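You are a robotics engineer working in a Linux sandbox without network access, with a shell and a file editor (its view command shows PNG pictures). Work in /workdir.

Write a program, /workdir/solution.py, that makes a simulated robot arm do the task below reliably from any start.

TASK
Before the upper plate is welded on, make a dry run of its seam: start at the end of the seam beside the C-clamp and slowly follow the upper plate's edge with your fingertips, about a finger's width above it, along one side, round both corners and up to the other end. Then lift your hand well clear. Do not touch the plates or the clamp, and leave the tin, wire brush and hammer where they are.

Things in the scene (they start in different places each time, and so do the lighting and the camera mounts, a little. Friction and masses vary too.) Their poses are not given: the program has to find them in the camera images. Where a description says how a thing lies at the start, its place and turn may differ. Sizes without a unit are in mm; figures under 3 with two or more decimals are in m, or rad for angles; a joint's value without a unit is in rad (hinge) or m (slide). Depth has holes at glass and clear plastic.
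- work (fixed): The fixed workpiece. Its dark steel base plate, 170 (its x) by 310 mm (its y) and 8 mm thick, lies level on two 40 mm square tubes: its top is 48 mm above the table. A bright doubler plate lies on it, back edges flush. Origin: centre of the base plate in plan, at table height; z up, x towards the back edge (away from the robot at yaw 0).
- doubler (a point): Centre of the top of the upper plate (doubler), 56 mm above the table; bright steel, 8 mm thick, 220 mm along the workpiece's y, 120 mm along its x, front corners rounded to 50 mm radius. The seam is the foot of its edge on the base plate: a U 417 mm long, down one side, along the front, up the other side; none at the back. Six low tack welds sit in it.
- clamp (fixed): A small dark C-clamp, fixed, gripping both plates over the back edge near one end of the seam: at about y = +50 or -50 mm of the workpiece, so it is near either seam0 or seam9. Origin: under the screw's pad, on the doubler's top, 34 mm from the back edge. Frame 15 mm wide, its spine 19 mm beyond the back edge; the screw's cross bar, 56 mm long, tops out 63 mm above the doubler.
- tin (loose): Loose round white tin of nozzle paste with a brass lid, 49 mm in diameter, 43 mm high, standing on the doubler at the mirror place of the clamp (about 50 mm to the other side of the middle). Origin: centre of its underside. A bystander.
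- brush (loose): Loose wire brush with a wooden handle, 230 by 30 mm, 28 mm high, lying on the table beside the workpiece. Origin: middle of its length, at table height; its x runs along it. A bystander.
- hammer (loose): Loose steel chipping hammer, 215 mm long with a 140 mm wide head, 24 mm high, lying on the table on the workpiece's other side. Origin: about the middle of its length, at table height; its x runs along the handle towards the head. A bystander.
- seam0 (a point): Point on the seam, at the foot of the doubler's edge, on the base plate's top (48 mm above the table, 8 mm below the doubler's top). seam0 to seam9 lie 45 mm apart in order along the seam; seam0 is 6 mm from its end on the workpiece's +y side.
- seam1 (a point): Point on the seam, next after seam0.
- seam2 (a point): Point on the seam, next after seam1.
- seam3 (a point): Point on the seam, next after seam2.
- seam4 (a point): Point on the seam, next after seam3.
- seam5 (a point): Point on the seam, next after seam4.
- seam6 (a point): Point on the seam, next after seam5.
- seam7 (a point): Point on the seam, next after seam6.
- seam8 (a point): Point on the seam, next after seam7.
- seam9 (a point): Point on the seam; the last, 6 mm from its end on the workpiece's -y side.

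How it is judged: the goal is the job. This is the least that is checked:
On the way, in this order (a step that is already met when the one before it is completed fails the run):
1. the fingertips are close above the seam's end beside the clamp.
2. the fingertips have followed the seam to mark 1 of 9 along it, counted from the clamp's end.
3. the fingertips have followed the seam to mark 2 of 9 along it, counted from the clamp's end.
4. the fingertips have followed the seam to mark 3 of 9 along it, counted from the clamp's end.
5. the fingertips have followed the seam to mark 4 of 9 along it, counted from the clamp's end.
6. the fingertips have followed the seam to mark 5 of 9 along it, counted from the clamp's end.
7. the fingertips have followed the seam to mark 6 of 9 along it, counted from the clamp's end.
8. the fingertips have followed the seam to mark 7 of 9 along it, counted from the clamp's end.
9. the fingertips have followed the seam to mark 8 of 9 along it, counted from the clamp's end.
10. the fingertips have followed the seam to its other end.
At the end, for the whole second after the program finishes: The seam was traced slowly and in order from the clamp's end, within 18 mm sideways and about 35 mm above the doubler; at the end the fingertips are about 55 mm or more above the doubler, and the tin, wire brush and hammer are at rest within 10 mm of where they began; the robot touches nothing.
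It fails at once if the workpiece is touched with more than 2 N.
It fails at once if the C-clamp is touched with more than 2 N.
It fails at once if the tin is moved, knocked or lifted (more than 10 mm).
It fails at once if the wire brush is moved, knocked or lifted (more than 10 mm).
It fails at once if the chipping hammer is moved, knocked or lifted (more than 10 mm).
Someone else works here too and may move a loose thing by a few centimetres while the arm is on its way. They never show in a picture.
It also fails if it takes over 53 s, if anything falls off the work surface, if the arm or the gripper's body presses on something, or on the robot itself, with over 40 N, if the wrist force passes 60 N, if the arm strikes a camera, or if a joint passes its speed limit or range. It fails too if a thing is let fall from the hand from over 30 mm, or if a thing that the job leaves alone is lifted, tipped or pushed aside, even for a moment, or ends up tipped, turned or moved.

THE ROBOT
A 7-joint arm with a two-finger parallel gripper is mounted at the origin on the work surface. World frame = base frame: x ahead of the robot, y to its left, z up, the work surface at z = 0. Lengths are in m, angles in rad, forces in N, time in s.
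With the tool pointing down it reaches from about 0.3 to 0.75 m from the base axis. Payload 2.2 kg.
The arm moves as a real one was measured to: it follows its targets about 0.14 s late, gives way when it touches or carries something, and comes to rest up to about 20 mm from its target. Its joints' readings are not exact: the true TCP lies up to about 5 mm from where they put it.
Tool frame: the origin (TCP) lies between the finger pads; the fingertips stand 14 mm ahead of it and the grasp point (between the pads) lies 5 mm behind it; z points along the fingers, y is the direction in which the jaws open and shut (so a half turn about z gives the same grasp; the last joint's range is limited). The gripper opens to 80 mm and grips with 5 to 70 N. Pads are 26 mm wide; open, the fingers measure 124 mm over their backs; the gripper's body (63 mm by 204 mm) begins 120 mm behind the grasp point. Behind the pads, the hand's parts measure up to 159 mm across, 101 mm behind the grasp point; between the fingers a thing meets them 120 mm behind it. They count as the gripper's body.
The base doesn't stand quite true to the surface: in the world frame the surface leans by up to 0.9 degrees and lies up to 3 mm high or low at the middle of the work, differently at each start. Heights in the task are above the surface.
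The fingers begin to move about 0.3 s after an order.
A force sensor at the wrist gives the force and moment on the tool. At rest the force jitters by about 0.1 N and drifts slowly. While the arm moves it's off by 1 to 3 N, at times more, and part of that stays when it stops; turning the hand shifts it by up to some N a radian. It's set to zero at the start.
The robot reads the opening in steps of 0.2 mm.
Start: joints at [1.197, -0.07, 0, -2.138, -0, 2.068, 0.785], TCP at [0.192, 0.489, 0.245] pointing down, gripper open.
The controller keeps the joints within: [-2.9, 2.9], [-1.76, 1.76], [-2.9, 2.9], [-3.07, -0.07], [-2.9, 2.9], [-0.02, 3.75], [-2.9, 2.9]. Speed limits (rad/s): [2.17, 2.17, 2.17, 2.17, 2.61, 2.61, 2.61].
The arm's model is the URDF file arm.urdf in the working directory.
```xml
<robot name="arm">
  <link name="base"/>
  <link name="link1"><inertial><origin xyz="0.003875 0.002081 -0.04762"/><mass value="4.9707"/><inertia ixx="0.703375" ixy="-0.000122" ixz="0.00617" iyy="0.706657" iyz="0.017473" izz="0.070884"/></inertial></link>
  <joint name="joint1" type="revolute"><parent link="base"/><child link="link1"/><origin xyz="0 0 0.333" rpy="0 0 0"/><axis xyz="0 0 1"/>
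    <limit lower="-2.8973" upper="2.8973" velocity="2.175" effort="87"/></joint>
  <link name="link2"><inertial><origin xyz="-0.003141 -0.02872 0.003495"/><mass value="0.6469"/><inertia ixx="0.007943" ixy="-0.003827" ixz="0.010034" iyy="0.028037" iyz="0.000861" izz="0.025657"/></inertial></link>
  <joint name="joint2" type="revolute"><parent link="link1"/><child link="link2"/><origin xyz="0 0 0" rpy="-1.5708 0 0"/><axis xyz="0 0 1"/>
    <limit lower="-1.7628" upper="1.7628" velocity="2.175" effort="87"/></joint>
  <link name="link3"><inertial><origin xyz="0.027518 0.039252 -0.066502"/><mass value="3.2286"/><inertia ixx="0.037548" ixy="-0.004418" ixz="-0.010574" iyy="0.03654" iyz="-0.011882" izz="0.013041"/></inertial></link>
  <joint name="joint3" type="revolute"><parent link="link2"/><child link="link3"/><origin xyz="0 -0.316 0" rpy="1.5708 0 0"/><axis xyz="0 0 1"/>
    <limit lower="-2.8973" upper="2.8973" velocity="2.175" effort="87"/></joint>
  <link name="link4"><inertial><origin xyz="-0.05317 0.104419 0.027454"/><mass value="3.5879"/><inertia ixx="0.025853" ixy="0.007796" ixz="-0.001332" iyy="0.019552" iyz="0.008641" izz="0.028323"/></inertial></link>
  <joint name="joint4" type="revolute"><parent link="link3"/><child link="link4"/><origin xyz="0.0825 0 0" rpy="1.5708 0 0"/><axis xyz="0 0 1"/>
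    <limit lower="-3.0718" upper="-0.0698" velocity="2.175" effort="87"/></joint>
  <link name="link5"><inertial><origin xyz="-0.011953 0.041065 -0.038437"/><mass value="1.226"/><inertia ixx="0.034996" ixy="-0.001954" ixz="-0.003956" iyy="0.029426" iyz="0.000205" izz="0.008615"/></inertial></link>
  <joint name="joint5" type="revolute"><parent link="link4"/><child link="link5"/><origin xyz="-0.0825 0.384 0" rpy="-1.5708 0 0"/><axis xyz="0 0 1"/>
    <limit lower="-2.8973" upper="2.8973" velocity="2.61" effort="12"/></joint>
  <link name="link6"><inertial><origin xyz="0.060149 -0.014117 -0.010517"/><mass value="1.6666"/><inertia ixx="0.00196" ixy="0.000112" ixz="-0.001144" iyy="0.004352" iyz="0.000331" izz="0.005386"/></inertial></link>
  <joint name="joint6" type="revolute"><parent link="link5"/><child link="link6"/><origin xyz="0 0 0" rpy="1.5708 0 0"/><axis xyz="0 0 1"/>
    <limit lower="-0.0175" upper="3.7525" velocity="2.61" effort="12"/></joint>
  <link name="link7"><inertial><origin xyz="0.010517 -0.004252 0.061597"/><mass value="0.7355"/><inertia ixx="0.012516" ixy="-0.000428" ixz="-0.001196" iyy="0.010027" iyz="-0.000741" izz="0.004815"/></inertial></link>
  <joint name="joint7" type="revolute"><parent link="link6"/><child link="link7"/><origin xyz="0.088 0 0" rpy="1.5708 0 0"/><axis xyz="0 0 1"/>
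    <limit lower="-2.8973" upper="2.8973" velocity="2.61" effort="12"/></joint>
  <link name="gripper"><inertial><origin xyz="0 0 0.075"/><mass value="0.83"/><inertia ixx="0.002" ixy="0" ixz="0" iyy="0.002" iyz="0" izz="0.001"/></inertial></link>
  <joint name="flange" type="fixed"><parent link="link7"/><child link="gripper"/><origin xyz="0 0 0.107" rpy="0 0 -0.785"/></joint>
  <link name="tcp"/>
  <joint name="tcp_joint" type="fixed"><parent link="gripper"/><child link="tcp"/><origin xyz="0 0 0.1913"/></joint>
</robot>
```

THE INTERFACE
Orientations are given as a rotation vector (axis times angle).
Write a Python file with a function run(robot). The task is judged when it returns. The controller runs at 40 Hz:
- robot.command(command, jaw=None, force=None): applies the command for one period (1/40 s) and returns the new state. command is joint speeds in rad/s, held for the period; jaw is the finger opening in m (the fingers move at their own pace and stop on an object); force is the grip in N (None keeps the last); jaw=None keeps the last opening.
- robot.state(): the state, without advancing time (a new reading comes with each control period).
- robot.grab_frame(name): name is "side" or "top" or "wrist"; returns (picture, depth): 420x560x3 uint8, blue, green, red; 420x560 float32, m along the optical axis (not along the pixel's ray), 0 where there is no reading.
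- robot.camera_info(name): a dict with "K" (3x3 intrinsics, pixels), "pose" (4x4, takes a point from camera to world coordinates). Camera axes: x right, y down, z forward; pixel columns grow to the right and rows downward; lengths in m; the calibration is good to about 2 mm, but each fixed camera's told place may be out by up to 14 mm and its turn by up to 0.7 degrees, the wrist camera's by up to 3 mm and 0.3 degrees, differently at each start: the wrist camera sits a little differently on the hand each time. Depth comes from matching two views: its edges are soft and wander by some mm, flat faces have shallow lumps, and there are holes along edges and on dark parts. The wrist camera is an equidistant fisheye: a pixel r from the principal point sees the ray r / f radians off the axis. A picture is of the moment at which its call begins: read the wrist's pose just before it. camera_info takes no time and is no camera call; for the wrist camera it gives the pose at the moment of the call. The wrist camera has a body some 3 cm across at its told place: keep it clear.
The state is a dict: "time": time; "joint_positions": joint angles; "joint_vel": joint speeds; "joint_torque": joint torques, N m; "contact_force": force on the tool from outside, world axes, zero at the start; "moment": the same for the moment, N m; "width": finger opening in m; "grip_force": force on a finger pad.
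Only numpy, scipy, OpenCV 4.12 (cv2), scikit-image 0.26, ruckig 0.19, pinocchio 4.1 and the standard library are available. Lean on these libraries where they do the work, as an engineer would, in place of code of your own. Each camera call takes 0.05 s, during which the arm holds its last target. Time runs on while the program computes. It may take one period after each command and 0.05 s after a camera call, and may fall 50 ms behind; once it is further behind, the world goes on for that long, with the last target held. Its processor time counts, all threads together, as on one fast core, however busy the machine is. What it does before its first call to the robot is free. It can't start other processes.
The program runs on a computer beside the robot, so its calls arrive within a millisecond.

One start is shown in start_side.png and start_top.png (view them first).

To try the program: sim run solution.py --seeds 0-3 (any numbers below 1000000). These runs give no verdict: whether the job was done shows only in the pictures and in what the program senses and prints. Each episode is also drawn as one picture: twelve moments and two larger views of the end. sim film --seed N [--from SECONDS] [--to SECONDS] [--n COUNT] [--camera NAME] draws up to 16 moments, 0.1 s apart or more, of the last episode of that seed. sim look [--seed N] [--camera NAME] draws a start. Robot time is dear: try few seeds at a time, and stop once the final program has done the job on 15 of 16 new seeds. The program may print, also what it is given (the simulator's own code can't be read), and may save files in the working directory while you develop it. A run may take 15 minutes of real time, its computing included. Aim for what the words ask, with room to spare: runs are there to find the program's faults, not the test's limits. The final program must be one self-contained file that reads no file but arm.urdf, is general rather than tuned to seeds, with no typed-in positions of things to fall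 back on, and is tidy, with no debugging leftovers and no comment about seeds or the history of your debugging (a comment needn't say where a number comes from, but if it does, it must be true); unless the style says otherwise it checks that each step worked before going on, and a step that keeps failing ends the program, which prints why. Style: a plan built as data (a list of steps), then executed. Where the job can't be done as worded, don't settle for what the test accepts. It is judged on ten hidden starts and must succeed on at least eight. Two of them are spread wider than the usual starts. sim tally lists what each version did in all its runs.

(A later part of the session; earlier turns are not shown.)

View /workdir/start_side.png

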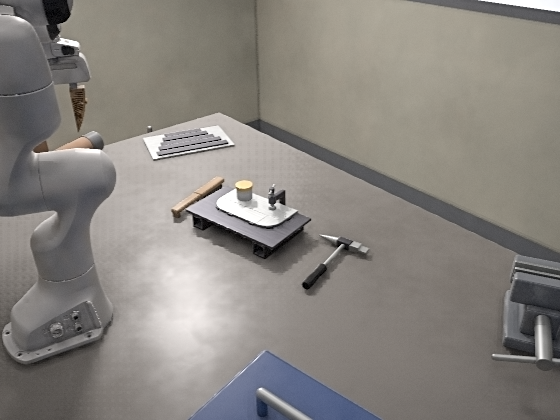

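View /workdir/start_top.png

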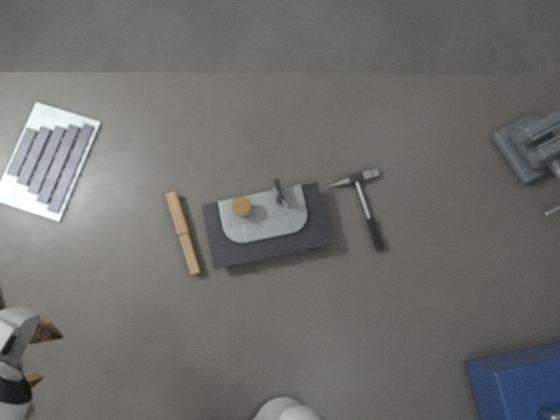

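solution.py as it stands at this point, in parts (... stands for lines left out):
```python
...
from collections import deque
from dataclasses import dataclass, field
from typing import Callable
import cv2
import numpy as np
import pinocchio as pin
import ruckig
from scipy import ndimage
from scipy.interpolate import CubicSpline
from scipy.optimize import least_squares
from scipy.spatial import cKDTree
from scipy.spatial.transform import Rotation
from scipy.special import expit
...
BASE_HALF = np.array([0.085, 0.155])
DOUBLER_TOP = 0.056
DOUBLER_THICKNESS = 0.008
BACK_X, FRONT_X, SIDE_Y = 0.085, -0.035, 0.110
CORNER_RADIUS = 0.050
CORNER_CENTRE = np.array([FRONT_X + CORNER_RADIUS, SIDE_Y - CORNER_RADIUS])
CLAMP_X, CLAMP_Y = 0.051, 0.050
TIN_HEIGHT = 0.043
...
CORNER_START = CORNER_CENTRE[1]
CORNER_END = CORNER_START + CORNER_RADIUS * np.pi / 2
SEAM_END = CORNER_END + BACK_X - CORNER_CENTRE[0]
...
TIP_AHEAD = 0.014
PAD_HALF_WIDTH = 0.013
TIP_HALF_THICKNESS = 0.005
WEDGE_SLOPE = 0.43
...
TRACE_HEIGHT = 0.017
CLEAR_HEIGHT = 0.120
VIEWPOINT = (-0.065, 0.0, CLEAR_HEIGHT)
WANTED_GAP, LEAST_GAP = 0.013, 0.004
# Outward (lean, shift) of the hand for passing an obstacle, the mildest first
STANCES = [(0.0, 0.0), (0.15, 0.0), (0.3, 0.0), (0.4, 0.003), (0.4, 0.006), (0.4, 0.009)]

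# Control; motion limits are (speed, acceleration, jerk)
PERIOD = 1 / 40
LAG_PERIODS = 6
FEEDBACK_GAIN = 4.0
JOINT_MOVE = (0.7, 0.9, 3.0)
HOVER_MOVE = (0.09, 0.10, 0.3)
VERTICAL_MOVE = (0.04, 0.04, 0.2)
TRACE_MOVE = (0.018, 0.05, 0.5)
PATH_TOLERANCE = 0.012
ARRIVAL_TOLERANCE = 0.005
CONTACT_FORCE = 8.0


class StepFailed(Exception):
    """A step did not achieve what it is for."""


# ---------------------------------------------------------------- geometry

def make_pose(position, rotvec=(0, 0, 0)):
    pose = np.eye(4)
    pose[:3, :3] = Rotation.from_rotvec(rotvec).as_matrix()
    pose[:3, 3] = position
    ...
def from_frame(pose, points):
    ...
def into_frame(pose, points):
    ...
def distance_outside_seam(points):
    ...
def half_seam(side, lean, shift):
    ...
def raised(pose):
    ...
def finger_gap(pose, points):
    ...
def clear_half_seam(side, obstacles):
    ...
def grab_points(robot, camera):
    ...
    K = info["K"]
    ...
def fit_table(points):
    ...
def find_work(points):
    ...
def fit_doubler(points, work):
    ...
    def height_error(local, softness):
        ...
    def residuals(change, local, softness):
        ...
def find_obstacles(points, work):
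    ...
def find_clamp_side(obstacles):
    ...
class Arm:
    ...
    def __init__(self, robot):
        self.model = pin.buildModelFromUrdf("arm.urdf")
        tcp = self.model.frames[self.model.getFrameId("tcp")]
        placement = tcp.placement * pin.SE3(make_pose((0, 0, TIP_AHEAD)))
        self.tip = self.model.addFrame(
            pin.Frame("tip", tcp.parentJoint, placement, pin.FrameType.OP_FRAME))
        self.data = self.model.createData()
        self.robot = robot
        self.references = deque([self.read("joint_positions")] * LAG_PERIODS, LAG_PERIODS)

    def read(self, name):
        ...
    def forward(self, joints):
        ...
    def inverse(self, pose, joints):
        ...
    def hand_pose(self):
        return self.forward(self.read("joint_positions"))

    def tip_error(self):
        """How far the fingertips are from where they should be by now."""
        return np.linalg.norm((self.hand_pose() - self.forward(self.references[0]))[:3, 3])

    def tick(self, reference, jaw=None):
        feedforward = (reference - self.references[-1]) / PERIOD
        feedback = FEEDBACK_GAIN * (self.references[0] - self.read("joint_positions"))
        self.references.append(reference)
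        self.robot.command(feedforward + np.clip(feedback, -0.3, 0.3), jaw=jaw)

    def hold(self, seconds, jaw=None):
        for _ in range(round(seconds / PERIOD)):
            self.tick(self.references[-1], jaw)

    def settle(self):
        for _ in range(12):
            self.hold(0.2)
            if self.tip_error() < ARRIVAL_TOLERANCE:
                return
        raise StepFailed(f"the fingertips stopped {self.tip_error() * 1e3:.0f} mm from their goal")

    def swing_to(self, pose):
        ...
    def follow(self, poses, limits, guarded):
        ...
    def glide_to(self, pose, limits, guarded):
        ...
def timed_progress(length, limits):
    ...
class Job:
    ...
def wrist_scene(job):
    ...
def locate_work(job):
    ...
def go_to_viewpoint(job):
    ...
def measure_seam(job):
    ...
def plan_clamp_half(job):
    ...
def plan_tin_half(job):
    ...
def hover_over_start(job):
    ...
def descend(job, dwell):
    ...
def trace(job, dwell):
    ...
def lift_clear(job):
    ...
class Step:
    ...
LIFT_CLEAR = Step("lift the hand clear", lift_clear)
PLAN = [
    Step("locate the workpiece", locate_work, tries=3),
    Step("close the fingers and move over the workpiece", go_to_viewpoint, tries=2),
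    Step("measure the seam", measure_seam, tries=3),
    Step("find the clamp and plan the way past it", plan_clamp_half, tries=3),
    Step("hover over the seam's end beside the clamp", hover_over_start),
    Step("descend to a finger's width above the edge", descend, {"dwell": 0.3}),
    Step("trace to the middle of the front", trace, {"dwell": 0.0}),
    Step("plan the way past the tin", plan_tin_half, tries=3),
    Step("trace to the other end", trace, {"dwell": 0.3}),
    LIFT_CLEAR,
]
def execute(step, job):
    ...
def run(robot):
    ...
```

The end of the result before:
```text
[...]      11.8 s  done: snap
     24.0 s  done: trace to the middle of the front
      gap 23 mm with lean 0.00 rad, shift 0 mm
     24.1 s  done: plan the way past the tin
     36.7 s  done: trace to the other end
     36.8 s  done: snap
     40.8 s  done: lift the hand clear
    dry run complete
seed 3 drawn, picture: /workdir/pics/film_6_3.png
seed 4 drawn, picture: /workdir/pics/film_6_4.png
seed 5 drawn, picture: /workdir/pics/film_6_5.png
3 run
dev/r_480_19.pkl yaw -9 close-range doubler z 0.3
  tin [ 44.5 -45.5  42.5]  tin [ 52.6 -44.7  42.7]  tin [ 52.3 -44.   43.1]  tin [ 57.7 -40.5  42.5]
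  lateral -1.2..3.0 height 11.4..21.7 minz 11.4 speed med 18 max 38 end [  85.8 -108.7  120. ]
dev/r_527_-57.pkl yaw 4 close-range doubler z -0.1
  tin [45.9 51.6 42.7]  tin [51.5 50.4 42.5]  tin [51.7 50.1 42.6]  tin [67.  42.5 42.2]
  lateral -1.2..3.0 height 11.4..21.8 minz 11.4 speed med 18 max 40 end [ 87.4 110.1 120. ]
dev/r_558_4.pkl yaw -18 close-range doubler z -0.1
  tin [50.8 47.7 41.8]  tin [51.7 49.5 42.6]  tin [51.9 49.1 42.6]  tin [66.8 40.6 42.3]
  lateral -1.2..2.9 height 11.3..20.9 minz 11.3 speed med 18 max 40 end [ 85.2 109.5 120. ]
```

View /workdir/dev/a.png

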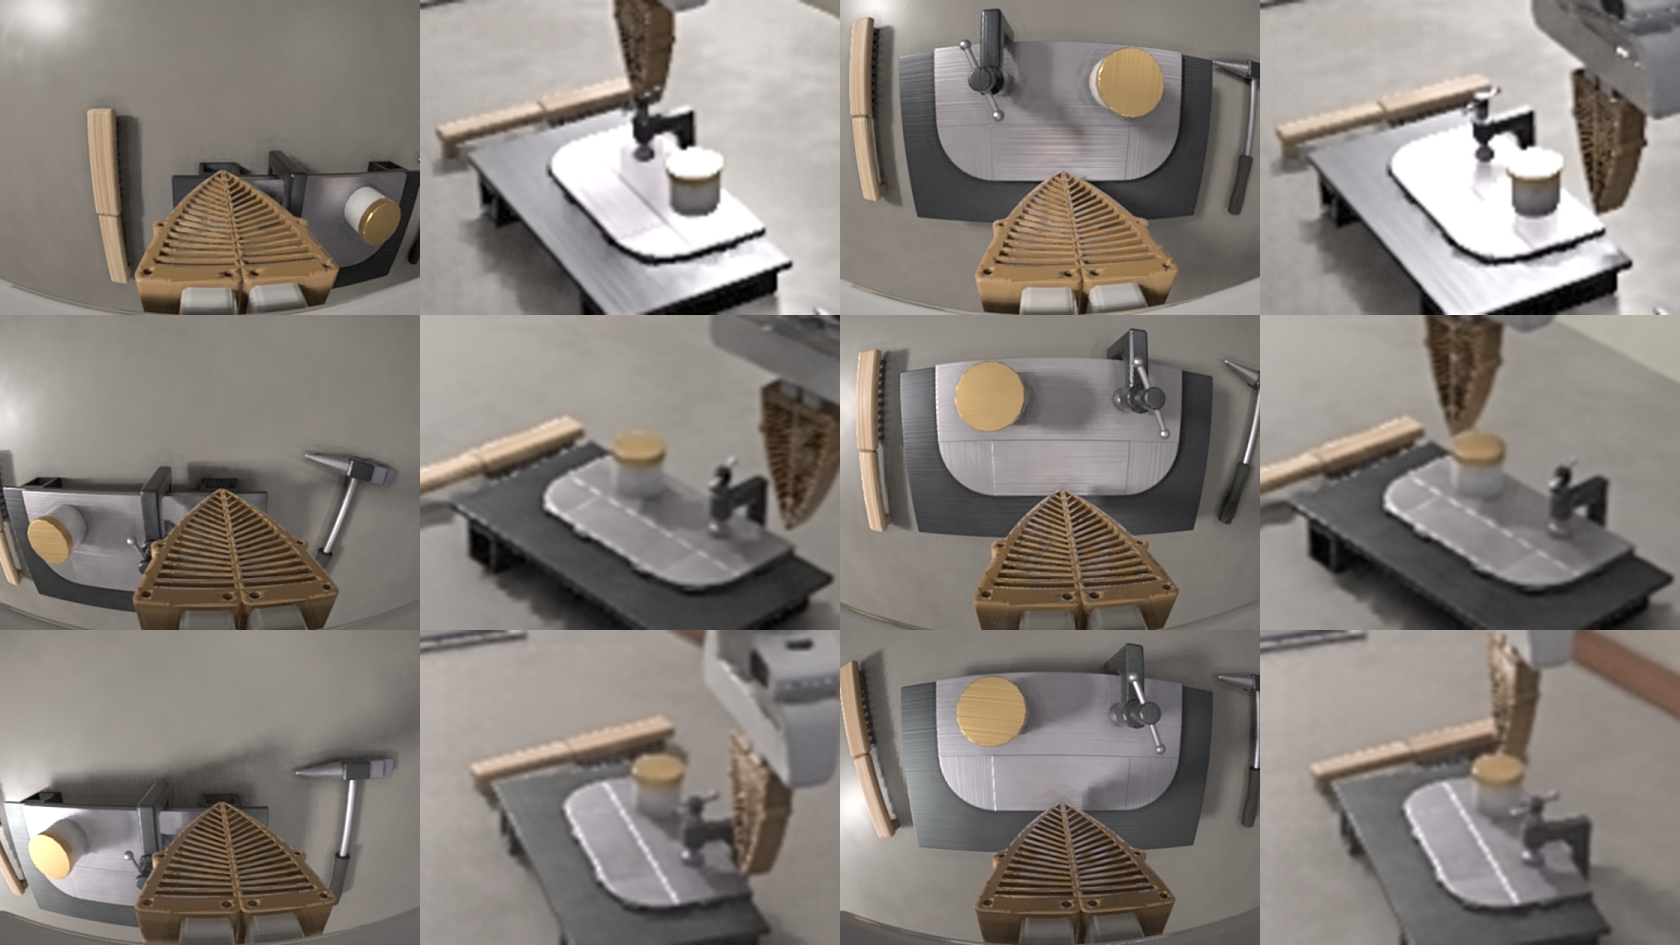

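```bash
cd /workdir; cat > dev/an2.py <<'E'
import pickle,glob,sys
sys.path.insert(0,".")
from solution import *
np.set_printoptions(precision=1,suppress=True,linewidth=170)
class R:
    def state(s): return log[0]
W,fr,log=pickle.load(open("dev/r_527_-57.pkl","rb"));a=Arm(R())
for i in range(380,len(log)-100,8):
    s=log[i];x=into_frame(W,a.forward(s["joint_positions"])[:3,3])
    if abs(x[2]-.017)>.0006: print("%.1f"%s["time"],x*1e3,(log[i+4]["joint_positions"]-s["joint_positions"])*1e4)
for f in sorted(glob.glob("dev/p1*")):
  W,fr,log=pickle.load(open(f,"rb"))
  tg=log[0][1]+np.cumsum([l[3] for l in log],0)/40
  for i in range(160,len(log)-4,20): print("%.1f"%log[i][0],(tg[i-5]-log[i][2])*1e3,(log[i+4][2]-log[i][2])*1e4)
E
python dev/an2.py
```

```text
10.1 [  85.  -110.2   52. ] [ -0.   52.6   1.  -27.6   0.   81.3  -0. ]
10.3 [  84.9 -110.1   44.3] [ -0.   58.4   0.6 -23.6   0.   81.9  -0. ]
10.5 [  84.8 -110.2   36.3] [ -0.   61.2   0.4 -15.5   0.   75.3  -0. ]
10.7 [  84.8 -110.2   28.8] [ 0.  50.7  0.5 -7.7 -0.  57.8 -0. ]
10.9 [  85.  -110.3   23.3] [-0.  32.2  0.5 -5.9  0.1 39.1 -0.3]
11.1 [  85.1 -110.3   19.8] [-0.  17.   0.2 -6.5  3.5 24.4 -2.9]
11.3 [  85.  -110.2   17.9] [-0.   7.1  0.  -4.1  1.9 11.  -1.6]
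12.6 [  83.6 -109.7   14.9] [ -0.2   0.    0.  -37.    0.2  32.5  -3.9]
12.8 [  81.7 -109.4   12.3] [-13.8 -15.2  -0.  -51.7   0.3  32.3 -13. ]
13.0 [  77.9 -110.4   11.8] [ -22.6  -98.6    0.  -109.7    1.4   15.4  -19.1]
13.2 [  71.9 -110.9   16. ] [  -9.9 -120.4   -0.  -130.8    1.3   18.9  -10.3]
13.4 [  66.1 -109.7   19.4] [ -2.3 -61.   -0.  -99.1   0.1  38.3  -5. ]
13.6 [  61.9 -108.8   18.4] [ -9.7  -7.   -0.  -51.3   0.   38.6 -10.4]
13.8 [  59.3 -109.4   15.9] [-14.8 -12.2  -0.  -36.1   1.1  21.7 -14.3]
14.0 [  56.8 -110.3   15.5] [-10.7 -47.5   0.  -58.4   1.3  13.8 -11.4]
14.4 [  49.3 -109.7   17.7] [ -9.4 -50.4   0.  -82.6   0.3  31.3 -10.2]
29.5 [-31.2  84.4  18.6] [32.4  0.   0.  33.4 -0.7 -0.  33.1]
29.7 [-27.4  87.4  21. ] [30.8  5.9  0.  27.4 -1.1 -0.  31.7]
29.9 [-24.7  90.4  21.4] [ 29.3  73.3  -0.   59.2  -1.7 -13.5  30.4]
30.1 [-22.6  93.1  18. ] [ 26.4  99.3   0.   89.3  -1.2 -35.6  27.9]
30.3 [-19.6  95.7  15. ] [ 24.5  53.5  -0.   71.7  -0.8 -31.6  25.6]
30.5 [-16.4  98.1  15.3] [ 23.3   4.1  -0.   36.6  -0.9 -23.5  23.8]
30.9 [-12.  102.4  18.2] [17.7 33.5  0.  42.6 -0.9 -8.3 18.3]
31.1 [ -9.2 104.2  17.6] [ 15.2  58.2  -0.   65.7  -0.5 -12.1  15.7]
31.5 [ -1.6 107.1  16.3] [ 10.8  39.   -0.   62.4  -0.5 -22.4  11.2]
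37.8 [ 86.7 110.   18.5] [ -0.  -13.9   0.   38.2   0.  -54.1   0. ]
38.0 [ 87.7 110.   23.6] [  0.  -85.5  -0.    1.9  -0.5 -82.7  -0. ]
38.2 [ 87.1 110.   33.6] [   0.  -105.6   -0.     0.    -0.1  -97.    -0. ]
38.4 [ 86.3 110.1  43.9] [  0.  -75.1  -0.    0.   -0.3 -74.1  -0. ]
4.1 [-15.1  -0.6  14.8  -6.4  -0.1  16.7  13.7] [-3.4  0.4  0.   0.   0.   0.1 -0. ]
4.6 [-12.7   0.   10.8  -5.2  -0.1  16.1   5.7] [-0.  0. -0.  0. -0.  0. -0.]
5.2 [-10.2   0.7   6.7  -4.1  -0.1  15.4  -2.3] [0.  0.  0.  0.  0.  0.4 0. ]
5.7 [ 0.2 24.1  2.5 29.5 -0.1 -1.3 -2.2] [ 23.2 205.1   3.1 275.8  -0.    0.   -0. ]
6.2 [  9.6  50.4  -2.4  70.9  -0.1 -37.6  22.1] [ 124.2  558.    -0.   704.2    0.  -200.   151.8]
6.7 [ 10.6  32.   -7.1  60.7  -0.1 -37.5  21.3] [  55.   292.3    0.   403.4    0.  -106.2   61.1]
7.2 [ 13.4   9.9 -11.9  28.4  -0.1 -25.3  20.3] [-0.  -0.   0.   2.1  0.  -0.   0. ]
7.7 [ 16.4 -11.4 -16.2  -4.1  -0.2 -13.1  19.4] [ 0. -0. -4.  0. -0. -0.  0.]
8.2 [ 18.5 -32.2 -18.  -32.4  -0.2  -0.8  18.5] [  7.3 -26.7  -3.1 -46.2   0.   -0.    0. ]
8.7 [ 18.8 -41.1 -18.1 -50.5  -0.2  21.8  20. ] [  10.8  -95.    -0.4 -148.4   -0.    79.6   12.7]
9.2 [ 19.2 -37.6 -18.  -43.8  -0.2  20.   20.2] [ 10.9 -51.8  -0.  -82.4  -0.   33.3  11.1]
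9.7 [ 19.3 -37.9 -17.9 -43.7  -0.2  19.9  20.2] [ 10.7 -59.1  -0.  -89.5   0.   30.1  10.7]
10.2 [ 19.5 -37.8 -17.8 -42.9  -0.2  19.7  20.2] [ 11.3 -57.4   0.  -86.5  -0.   29.1  11.3]
10.7 [ 19.6 -37.6 -17.7 -42.   -0.2  19.5  20.3] [ 11.6 -56.   -0.  -83.5   0.   27.5  11.5]
11.2 [ 19.7 -37.6 -17.6 -41.3  -0.2  19.3  20.3] [ 11.9 -55.2   0.  -81.1  -0.   25.9  11.9]
11.7 [ 16.4 -37.5 -15.1 -40.6  -0.3  19.1  17.2] [ -0.  -54.3 -12.2 -78.9   0.   24.6   0. ]
12.2 [  2.9 -37.6  -5.2 -39.9  -0.3  18.9   3.9] [ -2.5 -53.8  -6.4 -77.1  -0.   23.3  -0. ]
12.7 [ -9.4 -37.6   6.4 -39.3  -0.3  18.7 -13.8] [-23.5 -52.9   0.  -74.8  -0.   22.  -49.3]
13.2 [-17.8 -37.8  17.2 -38.8  -0.3  18.5 -13.5] [-25.6 -52.7  16.9 -73.4  -0.   20.7 -16.1]
13.7 [-18.3 -37.8  17.5 -38.3  -0.3  18.3 -13.2] [-17.2 -52.    2.3 -71.5   0.   19.5 -14.1]
14.2 [-18.3 -38.   17.3 -37.8  -0.3  18.1 -13.2] [-14.9 -51.7   0.  -70.    0.   18.3 -14.9]
14.7 [-18.2 -38.1  17.  -37.3  -0.3  17.9 -13.3] [-15.5 -51.3  -0.  -68.4   0.   17.2 -15.5]
15.2 [-18.4 -35.2  16.7 -33.6  -0.3  16.9 -13.5] [-38.  -10.7  -0.  -16.5  -0.    5.2 -36.7]
15.7 [-17.9 -36.5  16.4 -34.2  -0.4  16.5 -13.4] [-33.2 -17.9  -0.  -21.5  -0.    3.8 -33.6]
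16.2 [-17.8 -36.3  16.1 -34.1  -0.4  16.7 -13.5] [-34.8 -16.4  -0.  -22.1   0.    5.8 -34.7]
16.7 [-17.7 -36.4  15.9 -33.8  -0.4  16.5 -13.6] [-35.1 -14.8  -0.  -19.   -0.    4.3 -35.1]
17.2 [-17.6 -36.4  15.6 -33.8  -0.4  16.4 -13.6] [-35.4 -14.2  -0.  -18.5   0.    4.3 -35.4]
17.7 [-17.4 -36.4  15.3 -33.6  -0.4  16.3 -13.7] [-35.7 -13.1   0.  -16.9   0.    3.8 -35.7]
18.2 [-17.3 -36.5  15.  -33.5  -0.4  16.2 -13.8] [-36.  -12.2  -0.  -15.6   0.    3.4 -36. ]
18.7 [-17.2 -36.5  14.7 -33.3  -0.4  16.2 -13.9] [-36.3 -11.2  -0.  -14.3  -0.    3.1 -36.3]
19.2 [-17.1 -36.5  14.4 -33.2  -0.5  16.1 -14. ] [-64.3 -18.5  -0.  -23.1  -0.    5.  -61.7]
4.1 [-18.2  -0.9  16.9  -7.5  -0.1  17.2 -13.5] [-4.8  0.   0.  -0.  -0.  -0.  -5.1]
4.6 [-16.9  -0.7  15.7  -7.3  -0.1  17.1 -13.4] [-0.   0.3 -0.  -0.  -0.   0.2  0. ]
5.2 [-15.8  -0.6  14.6  -7.1  -0.1  17.  -13.3] [-0.   0.1 -0.  -0.   0.   0.4  0. ]
5.7 [-0.1 19.7  5.8 23.7 -0.1  2.8  1.7] [ 56.6 150.5  22.9 200.4   0.    0.    5.3]
6.2 [ 16.   43.5  -9.6  62.5  -0.1 -34.5  22.8] [ 207.8  453.6    0.   571.1    0.  -171.4  235.9]
6.7 [ 20.9  27.7 -19.9  52.5  -0.1 -34.3  20.1] [125.  229.7 -26.6 314.   -0.  -82.2 102.7]
7.2 [ 18.1  10.6 -17.5  27.9  -0.1 -25.   19.9] [-0.   0.  -7.7  0.8 -0.  -0.1 -0. ]
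7.7 [ 15.9  -5.9 -13.1   3.6  -0.1 -15.6  20. ] [-0.  0. -0.  0. -0.  0.  0.]
8.2 [ 13.5 -22.1  -9.  -20.1  -0.2  -6.2  20.1] [  1.6  -1.6  -0.  -20.2  -0.    0.    0. ]
8.7 [ 10.7 -42.4  -4.9 -48.8  -0.2  19.4  20.9] [   1.1 -118.5   -0.  -157.4   -0.    70.1    0. ]
9.2 [  7.9 -35.9  -0.8 -41.4  -0.2  19.8  22.6] [  1.1 -47.5  -0.  -86.3   0.   41.8   1.5]
9.7 [  5.4 -37.    2.3 -41.1  -0.2  18.9  23.1] [  0.  -61.1   3.8 -86.9  -0.   26.4   3.3]
10.2 [  3.9 -36.8   3.5 -40.5  -0.2  18.9  22.9] [ -0.  -58.    0.8 -87.7   0.   29.3   0.9]
10.7 [  3.3 -36.8   4.1 -39.7  -0.2  18.6  22.9] [ -0.  -57.7   1.  -84.    0.   26.5   1.1]
11.2 [  3.7 -36.8   3.9 -39.   -0.2  18.4  23. ] [ -0.  -56.8   1.  -82.3   0.   25.4   1.1]
11.7 [ -2.3 -35.5   3.4 -36.8  -0.3  17.8  16.4] [-11.3 -39.4   0.  -57.    0.   17.8  -0. ]
12.2 [ -5.2 -36.    3.  -36.7  -0.3  17.5  -8.1] [-27.8 -40.4   0.  -56.7   0.   16.1 -31.9]
12.7 [ -5.8 -36.1   2.5 -36.4  -0.3  17.5 -15.4] [-26.5 -40.9   0.  -57.3   0.   16.4 -43.3]
13.2 [ -5.6 -36.2   2.  -36.   -0.3  17.2 -14.7] [-24.5 -39.4   0.  -54.5  -0.   15.1 -23.7]
13.7 [ -5.4 -36.3   1.6 -35.7  -0.3  17.1 -14.8] [-25.7 -39.1   0.  -53.6   0.   14.4 -25.4]
14.2 [ -5.2 -36.5   1.1 -35.3  -0.3  16.9 -15. ] [-26.2 -38.4   0.  -51.9  -0.   13.6 -26.2]
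14.7 [ -5.  -36.6   0.6 -35.   -0.3  16.7 -15.1] [-26.8 -37.8   0.  -50.6  -0.   12.8 -26.9]
15.2 [ -4.9 -32.5   0.2 -30.2  -0.4  15.4 -15.3] [-38.4   0.   -0.    0.   -0.    1.1 -37.7]
15.7 [ -4.4 -25.   -0.3 -21.   -0.4  12.4 -15.3] [-35.4   0.    0.    0.   -0.    0.6 -35.6]
16.2 [ -4.1 -14.   -0.8  -7.2  -0.4   7.8 -15.4] [-35.9  -0.   -0.    0.    0.    0.8 -35.9]
16.7 [ -3.9   1.1  -1.2  10.2  -0.4   1.5 -15.5] [-35.3  -0.   -0.7  13.8  -0.    0.  -36. ]
17.2 [ -3.9  16.2  -1.2  23.4  -0.4  -6.6 -15.5] [-35.5  41.5  -0.1  31.4   0.   -0.  -35.6]
17.7 [ -3.9  11.9  -1.1  23.4  -0.4 -16.5 -15.4] [-35.2   2.8  -0.1   9.3   0.    0.  -35.3]
18.2 [ -4.   12.7  -1.1  25.7  -0.4 -23.5 -15.5] [-35.3   6.    0.   13.5  -0.  -17.3 -35.2]
18.7 [ -4.1  13.   -1.   26.2  -0.4 -23.7 -15.5] [-35.   13.   -0.   16.2  -0.   -4.3 -35. ]
19.2 [ -4.1  12.7  -0.9  25.9  -0.5 -23.6 -15.4] [-61.3  18.5  -0.   25.3   0.   -6.6 -58.7]
```

```bash
cd /workdir; python - <<'E'
s=open("solution.py").read()
s=s.replace("""FEEDBACK_GAIN = 4.0
""","""FEEDBACK_GAIN = 4.0
# Lead given to a moving joint's target: about two thirds of what overcomes its friction
FRICTION_LEAD = np.array([0.010, 0.017, 0.0, 0.021, 0.010, 0.014, 0.012])
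REVERSAL_TRAVEL = 0.0005
""")
s=s.replace("""LAG_PERIODS, LAG_PERIODS)
""","""LAG_PERIODS, LAG_PERIODS)
        self.direction = np.zeros(self.model.nq)  # each joint's sense of travel, -1 to 1
""")
s=s.replace("""        feedforward = (reference - self.references[-1]) / PERIOD
""","""        advance = reference - self.references[-1]
        direction = np.clip(self.direction + np.clip(advance / REVERSAL_TRAVEL, -0.3, 0.3), -1, 1)
        feedforward = (advance + FRICTION_LEAD * (direction - self.direction)) / PERIOD
""")
s=s.replace("""        self.references.append(reference)
""","""        self.references.append(reference)
        self.direction = direction
""")
open("solution.py","w").write(s)
E
grep -c FRICTION_LEAD solution.py; rm dev/r_*; cat solution.py dev/tail.py > dev/rec.py; sim run dev/rec.py --seeds 6-7 | grep -v done:
# exercise the leaning stance, which only a displaced tin would call for
(cat solution.py; echo "STANCES=[(0.4,0.006)]"; cat dev/tail.py) > dev/lean.py; sim run dev/lean.py --seeds 8 | grep -v done:; python dev/an.py
```

View /workdir/dev/a.png

```text
2
seed 6: stopped at 8.39 s: the program stopped with an error, or used up its computing time (8.39 s, 0.39 s of it while the program computed)
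  peaks (forces smoothed over 0.04 s; joint_speed as a share of its limit): {'wrist_N': 0.97, 'joint_speed': 0.33}
  printed:
    Traceback (most recent call last):
      File "/workdir/dev/rec.py", line 502, in run
        pickle.dump((r.job.work,r.fr,r.log),open("dev/r_%d_%d.pkl"%tuple(r.job.work[:2,3]*1000),"wb"))
                     ^^^^^
    AttributeError: 'Rec' object has no attribute 'job'
      gap 19 mm with lean 0.00 rad, shift 0 mm
    failed to descend to a finger's width above the edge (try 1 of 1): the fingertips strayed from their path
    giving up: the dry run is not complete
seed 7: stopped at 7.72 s: the program stopped with an error, or used up its computing time (7.72 s, 0.4 s of it while the program computed)
  peaks (forces smoothed over 0.04 s; joint_speed as a share of its limit): {'wrist_N': 1.04, 'joint_speed': 0.32}
  printed:
    Traceback (most recent call last):
      File "/workdir/dev/rec.py", line 502, in run
        pickle.dump((r.job.work,r.fr,r.log),open("dev/r_%d_%d.pkl"%tuple(r.job.work[:2,3]*1000),"wb"))
                     ^^^^^
    AttributeError: 'Rec' object has no attribute 'job'
      gap 22 mm with lean 0.00 rad, shift 0 mm
    failed to descend to a finger's width above the edge (try 1 of 1): the fingertips strayed from their path
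    giving up: the dry run is not complete
seed 6 drawn, picture: /workdir/pics/film_8_6.png
seed 7 drawn, picture: /workdir/pics/film_8_7.png
2 run
seed 8: stopped at 7.83 s: the program stopped with an error, or used up its computing time (7.83 s, 0.38 s of it while the program computed)
  peaks (forces smoothed over 0.04 s; joint_speed as a share of its limit): {'wrist_N': 0.98, 'joint_speed': 0.32}
  printed:
    Traceback (most recent call last):
      File "/workdir/dev/lean.py", line 503, in run
        pickle.dump((r.job.work,r.fr,r.log),open("dev/r_%d_%d.pkl"%tuple(r.job.work[:2,3]*1000),"wb"))
                     ^^^^^
    AttributeError: 'Rec' object has no attribute 'job'
      gap 49 mm with lean 0.40 rad, shift 6 mm
    failed to descend to a finger's width above the edge (try 1 of 1): the fingertips strayed from their path
    giving up: the dry run is not complete
seed 8 drawn, picture: /workdir/pics/film_9_8.png
1 run
Traceback (most recent call last):
  File "/workdir/dev/an.py", line 27, in <module>
    cv2.imwrite("dev/a.png",cv2.resize(np.vstack(rows),None,fx=.75,fy=.75,interpolation=cv2.INTER_AREA))
                                       ~~~~~~~~~^^^^^^
ValueError: need at least one array to concatenate
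```

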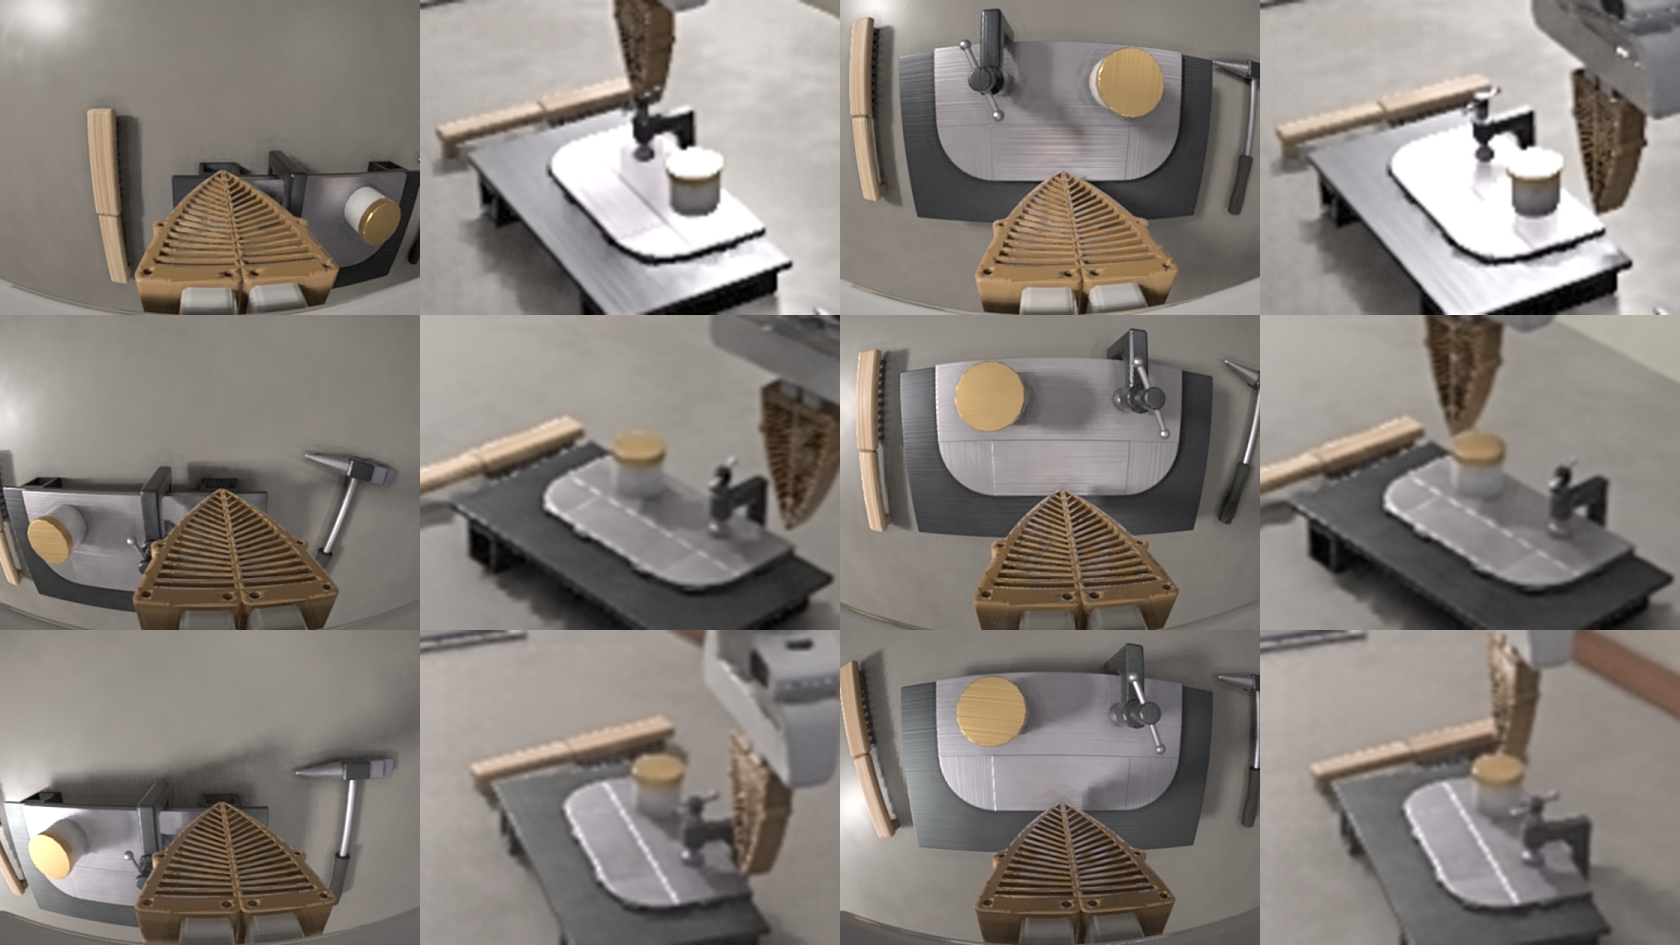

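```bash
cd /workdir; python - <<'E'
s=open("solution.py").read()
a=s.index("# Lead given to a moving"); b=s.index("JOINT_MOVE =")
s=s[:a]+s[b:]
s=s.replace("""CONTACT_FORCE = 8.0
""","""CONTACT_FORCE = 8.0

# Friction holds a joint while its target leads it by less than this, backwards or forwards
STICKING_LEAD = np.array([[-0.006, -0.028, 0.0, -0.028, -0.008, -0.018, -0.011],
                          [0.006, 0.010, 0.0, 0.020, 0.008, 0.014, 0.013]])
STICKING_GAIN = 80.0
""")
s=s.replace("""        self.direction = np.zeros(self.model.nq)  # each joint's sense of travel, -1 to 1
""","""        self.lead = np.zeros(self.model.nq)  # the controller's target less the reference
""")
a=s.index("    def tick("); b=s.index("    def hold(")
s=s[:a]+'''    def tick(self, reference, jaw=None):
        """One control period. A joint that falls behind is hurried through its sticking band."""
        advance = reference - self.references[-1]
        error = self.references[0] - self.read("joint_positions")
        room = STICKING_LEAD - self.lead
        hurry = np.clip(STICKING_GAIN * error * PERIOD, room[0].clip(max=0), room[1].clip(min=0))
        feedback = np.clip(FEEDBACK_GAIN * error, -0.3, 0.3) * PERIOD
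        correction = feedback + np.where(error * advance > 0, hurry, 0)
        self.lead += correction
        self.references.append(reference)
        self.robot.command((advance + correction) / PERIOD, jaw=jaw)

'''+s[b:]
open("solution.py","w").write(s)
E
cat solution.py dev/tail.py > dev/rec.py; sim run dev/rec.py --seeds 6 | grep -v done:; python dev/an.py
```

```text
seed 6: stopped at 8.15 s: the program stopped with an error, or used up its computing time (8.15 s, 0.38 s of it while the program computed)
  peaks (forces smoothed over 0.04 s; joint_speed as a share of its limit): {'wrist_N': 1.17, 'joint_speed': 0.33}
  printed:
    Traceback (most recent call last):
      File "/workdir/dev/rec.py", line 507, in run
        pickle.dump((r.job.work,r.fr,r.log),open("dev/r_%d_%d.pkl"%tuple(r.job.work[:2,3]*1000),"wb"))
                     ^^^^^
    AttributeError: 'Rec' object has no attribute 'job'
      gap 19 mm with lean 0.00 rad, shift 0 mm
    failed to descend to a finger's width above the edge (try 1 of 1): the fingertips strayed from their path
    giving up: the dry run is not complete
seed 6 drawn, picture: /workdir/pics/film_10_6.png
1 run
Traceback (most recent call last):
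  File "/workdir/dev/an.py", line 27, in <module>
    cv2.imwrite("dev/a.png",cv2.resize(np.vstack(rows),None,fx=.75,fy=.75,interpolation=cv2.INTER_AREA))
                                       ~~~~~~~~~^^^^^^
ValueError: need at least one array to concatenate
```

```bash
cd /workdir; (cat solution.py; cat <<'E'
import pickle
L=[];_t=Arm.tick
def tick(s,r,jaw=None):
    _t(s,r,jaw); L.append((s.read("time"),s.references[0],s.read("joint_positions"),s.lead.copy(),(s.hand_pose()-s.forward(s.references[0]))[:3,3],r))
Arm.tick=tick
del PLAN[6:]
_r=run
def run(robot):
    _r(robot); pickle.dump(L,open("dev/ticks.pkl","wb"))
E
) > dev/dbg.py; sim run dev/dbg.py --seeds 6; python - <<'E'
import pickle,numpy as np
np.set_printoptions(precision=1,suppress=True,linewidth=200)
L=pickle.load(open("dev/ticks.pkl","rb"))
for i,l in enumerate(L):
    if l[0]>4.2 and (i%8==0 or (l[0]>7.3 and i%2==0)) and l[0]<9: print("%.2f"%l[0],"adv",(l[5]-L[i-1][5])[[1,3,5]]*1e3,"err",(l[1]-l[2])*1e3,"lead",l[3]*1e3,l[4]*1e3)
E
```

```text
seed 6: ran (9.46 s, 0.38 s of it while the program computed)
  peaks (forces smoothed over 0.04 s; joint_speed as a share of its limit): {'wrist_N': 1.18, 'joint_speed': 0.33}
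  printed:
      0.2 s  done: locate the workpiece
      4.0 s  done: close the fingers and move over the workpiece
      4.3 s  done: measure the seam
      gap 19 mm with lean 0.00 rad, shift 0 mm
      4.4 s  done: find the clamp and plan the way past it
      7.9 s  done: hover over the seam's end beside the clamp
    failed to descend to a finger's width above the edge (try 1 of 1): the fingertips strayed from their path
    giving up: the dry run is not complete
      8.2 s  done: lift the hand clear
seed 6 drawn, picture: /workdir/pics/film_11_6.png
1 run
4.41 adv [ 0.  0. -0.] err [ 4.   3.4 -4.2  3.3 -0.9 -0.9  4. ] lead [  4.2 -14.8   8.4  -9.2 -21.3   9.4  13.8] [-0.7  0.4  0.3]
4.61 adv [ 0.4  0.5 -0. ] err [ 0.4  3.3 -5.6  2.  -0.9 -0.9  4.1] lead [  8.4  11.7   4.4  21.2 -22.   -6.   17. ] [0.5 2.6 0.8]
4.81 adv [ 1.4  1.5 -0.2] err [ 0.5  2.8 -5.6  1.4 -0.8 -1.3  6.2] lead [  8.1  14.2  -0.1  22.  -22.6 -18.3  20.7] [0.8 2.5 0.9]
5.01 adv [ 2.4  2.7 -0.3] err [ 5.8  2.3 -5.6  5.2 -0.4 -2.5  7.5] lead [ 10.4  16.2  -4.6  24.6 -23.2 -19.7  26.7] [-1.3  0.2 -1. ]
5.21 adv [ 3.4  3.9 -0.5] err [ 6.2  2.6 -5.6  5.7  0.2 -4.4  2.1] lead [ 15.6  18.   -9.1  29.1 -23.1 -22.4  31. ] [-1.  -0.2 -0.8]
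5.41 adv [ 4.4  5.1 -0.8] err [ 3.4  3.6 -5.6  4.5  1.  -2.9 -3.4] lead [ 19.6  20.5 -13.6  33.2 -14.3 -25.6  30.7] [-0.4  1.   0.1]
5.61 adv [ 4.8  5.7 -1. ] err [ 1.1  3.5 -3.8  3.7  2.1 -1.3 -8.1] lead [ 21.6  23.5 -17.7  36.6   8.2 -27.3  26.3] [-0.6  1.1  0.3]
5.81 adv [ 4.8  6.  -1.1] err [-0.6  0.6 -0.5  2.   3.2 -1.  -7.8] lead [ 21.7  25.4 -19.5  39.   10.3 -28.1  19.3] [-0.5  0.1 -0.5]
6.01 adv [ 4.9  6.3 -1.3] err [-0.6 -1.9  0.5  0.1  4.3 -0.7 -3.5] lead [ 21.2  24.9 -19.4  39.9  13.2 -28.9  14.6] [-0.2 -0.9 -1. ]
6.21 adv [ 5.   6.6 -1.5] err [-0.6 -1.3  0.5 -0.1  4.7 -0.2 -1.3] lead [ 20.7  23.4 -19.   39.8  17.  -29.3  12.7] [-0.2 -1.  -0.7]
6.41 adv [ 5.1  6.9 -1.7] err [-0.9  0.9  0.5  1.3  1.9  0.   0. ] lead [ 20.1  23.1 -18.5  40.1  19.9 -29.3  12.2] [-0.5 -0.2 -0.1]
6.61 adv [ 5.1  7.  -1.9] err [-0.8  2.1  0.5  2.6  0.2 -0.4 -0.1] lead [ 19.4  24.3 -18.1  41.7  20.7 -29.4  13.1] [-0.7  0.2  0.1]
6.81 adv [ 4.5  6.2 -1.7] err [-0.7  1.   0.5  2.4 -0.1 -0.8 -0.2] lead [ 18.9  25.8 -17.7  43.9  20.7 -29.9  12.9] [-0.6  0.1 -0.4]
7.01 adv [ 3.3  4.7 -1.4] err [-1.  -2.4  0.5 -1.1  0.1 -0.2 -0.2] lead [ 18.2  25.5 -17.2  44.7  20.7 -30.4  12.8] [ 0.2  0.2 -1. ]
7.21 adv [ 2.1  3.1 -0.9] err [-1.  -5.2  0.5 -5.1  0.2  1.3  0. ] lead [ 17.4  22.4 -16.8  42.3  20.9 -30.   12.7] [ 1.   0.2 -1. ]
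7.31 adv [ 1.5  2.2 -0.7] err [-0.7 -5.5  0.5 -6.3  0.2  1.9  0.2] lead [ 17.   20.3 -16.6  40.1  21.  -29.4  13. ] [ 1.3  0.  -0.7]
7.36 adv [ 1.2  1.8 -0.5] err [-0.6 -5.4  0.5 -6.5  0.2  2.1  0.2] lead [ 16.9  19.2 -16.5  38.8  21.  -29.   13.1] [ 1.3 -0.1 -0.6]
7.41 adv [ 0.9  1.3 -0.4] err [-0.5 -5.2  0.5 -6.7  0.1  2.3  0.2] lead [ 16.8  18.2 -16.4  37.5  21.1 -28.6  13.1] [ 1.3 -0.1 -0.4]
7.46 adv [ 0.6  0.9 -0.3] err [-0.4 -4.9  0.5 -6.6  0.1  2.5  0.2] lead [ 16.7  17.1 -16.3  36.2  21.1 -28.1  13.1] [ 1.3 -0.2 -0.3]
7.51 adv [ 0.4  0.6 -0.2] err [-0.3 -4.5  0.5 -6.5  0.1  2.6  0.2] lead [ 16.6  16.2 -16.2  34.9  21.1 -27.6  13.2] [ 1.3 -0.2 -0.1]
7.56 adv [ 0.2  0.4 -0.1] err [-0.3 -4.2  0.5 -6.4  0.   2.6  0.2] lead [ 16.6  15.3 -16.1  33.6  21.1 -27.1  13.2] [ 1.2 -0.2  0. ]
7.61 adv [ 0.1  0.2 -0.1] err [-0.3 -3.9  0.5 -6.1  0.   2.6  0.2] lead [ 16.5  14.5 -16.   32.3  21.1 -26.6  13.3] [ 1.2 -0.2  0.1]
7.66 adv [ 0.   0.1 -0. ] err [-0.2 -3.5  0.5 -5.7 -0.   2.5  0.2] lead [ 16.4  13.7 -15.8  31.1  21.1 -26.   13.3] [ 1.1 -0.2  0.2]
7.71 adv [ 0.  0. -0.] err [-0.2 -3.1  0.5 -5.2 -0.   2.3  0.2] lead [ 16.4  13.  -15.7  30.   21.1 -25.6  13.3] [ 1.  -0.2  0.2]
7.76 adv [0. 0. 0.] err [-0.2 -2.9  0.5 -4.9 -0.   2.3  0.2] lead [ 16.4  12.4 -15.6  29.   21.1 -25.1  13.4] [ 0.9 -0.3  0.2]
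7.81 adv [0. 0. 0.] err [-0.2 -2.8  0.5 -4.8 -0.1  2.3  0.3] lead [ 16.3  11.9 -15.5  28.   21.1 -24.6  13.4] [ 0.9 -0.3  0.2]
7.86 adv [0. 0. 0.] err [-0.2 -2.8  0.5 -4.8 -0.1  2.3  0.2] lead [ 16.3  11.3 -15.4  27.   21.1 -24.2  13.5] [ 0.9 -0.3  0.2]
7.91 adv [0. 0. 0.] err [-0.2 -2.8  0.5 -4.8 -0.1  2.3  0.2] lead [ 16.3  10.7 -15.3  26.1  21.1 -23.7  13.5] [ 0.9 -0.3  0.2]
7.96 adv [ 0. -0.  0.] err [-0.2 -2.9  0.5 -4.8 -0.1  2.4  0.2] lead [ 16.2  10.2 -15.2   5.8  21.1 -14.2  13.6] [ 0.9 -0.3  0.2]
8.01 adv [ 0. -0.  0.] err [-0.2 -3.6  0.5 -4.6 -0.2  3.4  0.2] lead [ 16.2   9.6 -15.1 -14.5  21.   -3.1  13.6] [ 0.3 -0.2 -0.5]
8.06 adv [ 0.  -0.1  0.1] err [-0.2 -5.   0.5 -1.9 -0.4  3.6  0.2] lead [ 16.2   8.8 -15.  -28.4  21.   11.8  13.7] [-1.1 -0.1 -2.6]
8.11 adv [ 0.1 -0.1  0.2] err [-0.2 -6.9  0.5  3.5 -0.5  3.7  0.2] lead [ 16.1   7.7 -14.9 -28.5  20.9  14.7  13.7] [-3.7  0.  -6.3]
8.16 adv [ 0.1 -0.2  0.3] err [-0.2 -9.1  0.5  9.3 -0.5  3.3  0.2] lead [ 16.1   6.2 -14.8 -27.5  20.8  15.5  13.8] [ -6.5   0.1 -10.3]
```

```bash
cd /workdir; cat > dev/fit.py <<'E'
import pickle,glob,numpy as np,pinocchio as pin
from scipy.optimize import least_squares
np.set_printoptions(precision=2,suppress=True,linewidth=170)
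m=pin.buildModelFromUrdf("arm.urdf");d=m.createData()
Q=[];Ld=[];V=[]
for f in sorted(glob.glob("dev/p1*")):
    W,fr,log=pickle.load(open(f,"rb"));tg=np.array([1.197,-.07,0,-2.138,0,2.068,.785])+np.cumsum([l[3] for l in log],0)/40
    for i in range(330,len(log)-30,3): Q.append(log[i][2]);Ld.append(tg[i-5]-log[i][2]);V.append((log[i+2][2]-log[i-2][2])*10)
L=pickle.load(open("dev/ticks.pkl","rb"))
for i in range(185,285): Q.append(L[i][2]);Ld.append(L[i][1]+L[i-5][3]-L[i][2]);V.append((L[i+2][2]-L[i-2][2])*10)
Ld=np.array(Ld);V=np.array(V);mv=abs(V)>.008
for fr in ("gripper","tcp"):
  J=np.array([pin.computeFrameJacobian(m,d,q,m.getFrameId(fr)) for q in Q])
  for kx in (0,400,750):
    tau=Ld*[40,30,50,25,35,25,10]+np.einsum("nij,i,nik,nk->nj",J,[kx]*3+[15*(kx>0)]*3,J,Ld)
    print(fr,kx)
    for j in range(7): print("  j",j+1,*["%s %.2f±%.2f (%d)"%(s,tau[k,j].mean(),tau[k,j].std(),k.sum()) for s,k in (("+",mv[:,j]&(V[:,j]>0)),("-",mv[:,j]&(V[:,j]<0))) if k.any()])
E
python dev/fit.py
```

```text
gripper 0
  j 1 + 0.77±0.06 (134) - -0.42±0.26 (186)
  j 2 + 0.63±0.13 (114) - -1.11±0.04 (229)
  j 3 + 0.88±0.02 (6) - -0.85±0.18 (22)
  j 4 + 0.89±0.19 (127) - -0.93±0.10 (229)
  j 5 + 0.70±0.02 (19)
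  j 6 + 0.47±0.03 (173) - -0.71±0.05 (102)
  j 7 + 0.17±0.05 (132) - -0.14±0.01 (177)
gripper 400
  j 1 + 0.95±0.08 (134) - -0.67±0.10 (186)
  j 2 + 0.41±0.32 (114) - -3.15±0.14 (229)
  j 3 + 0.90±0.01 (6) - -0.85±0.13 (22)
  j 4 + 1.88±0.21 (127) - -0.31±0.08 (229)
  j 5 + 1.09±0.02 (19)
  j 6 + 0.60±0.02 (173) - -0.47±0.02 (102)
  j 7 + 0.46±0.01 (132) - -0.31±0.01 (177)
gripper 750
  j 1 + 1.37±0.14 (134) - -1.03±0.13 (186)
  j 2 + 0.07±0.47 (114) - -4.70±0.27 (229)
  j 3 + 0.74±0.01 (6) - -0.64±0.12 (22)
  j 4 + 2.89±0.28 (127) - 0.01±0.10 (229)
  j 5 + 1.12±0.02 (19)
  j 6 + 0.48±0.02 (173) - -0.12±0.02 (102)
  j 7 + 0.46±0.01 (132) - -0.31±0.01 (177)
tcp 0
  j 1 + 0.77±0.06 (134) - -0.42±0.26 (186)
  j 2 + 0.63±0.13 (114) - -1.11±0.04 (229)
  j 3 + 0.88±0.02 (6) - -0.85±0.18 (22)
  j 4 + 0.89±0.19 (127) - -0.93±0.10 (229)
  j 5 + 0.70±0.02 (19)
  j 6 + 0.47±0.03 (173) - -0.71±0.05 (102)
  j 7 + 0.17±0.05 (132) - -0.14±0.01 (177)
tcp 400
  j 1 + 1.12±0.45 (134) - -0.64±0.09 (186)
  j 2 + -0.05±0.26 (114) - -2.70±0.10 (229)
  j 3 + 1.04±0.02 (6) - -0.85±0.25 (22)
  j 4 + 2.11±0.25 (127) - -0.36±0.18 (229)
  j 5 + 1.44±0.03 (19)
  j 6 + 0.32±0.06 (173) - -0.16±0.05 (102)
  j 7 + 0.46±0.01 (132) - -0.31±0.01 (177)
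tcp 750
  j 1 + 1.68±0.90 (134) - -0.98±0.20 (186)
  j 2 + -0.78±0.36 (114) - -3.86±0.19 (229)
  j 3 + 1.01±0.02 (6) - -0.63±0.53 (22)
  j 4 + 3.30±0.37 (127) - -0.09±0.23 (229)
  j 5 + 1.78±0.03 (19)
  j 6 + -0.04±0.12 (173) - 0.46±0.14 (102)
  j 7 + 0.46±0.01 (132) - -0.31±0.01 (177)
```

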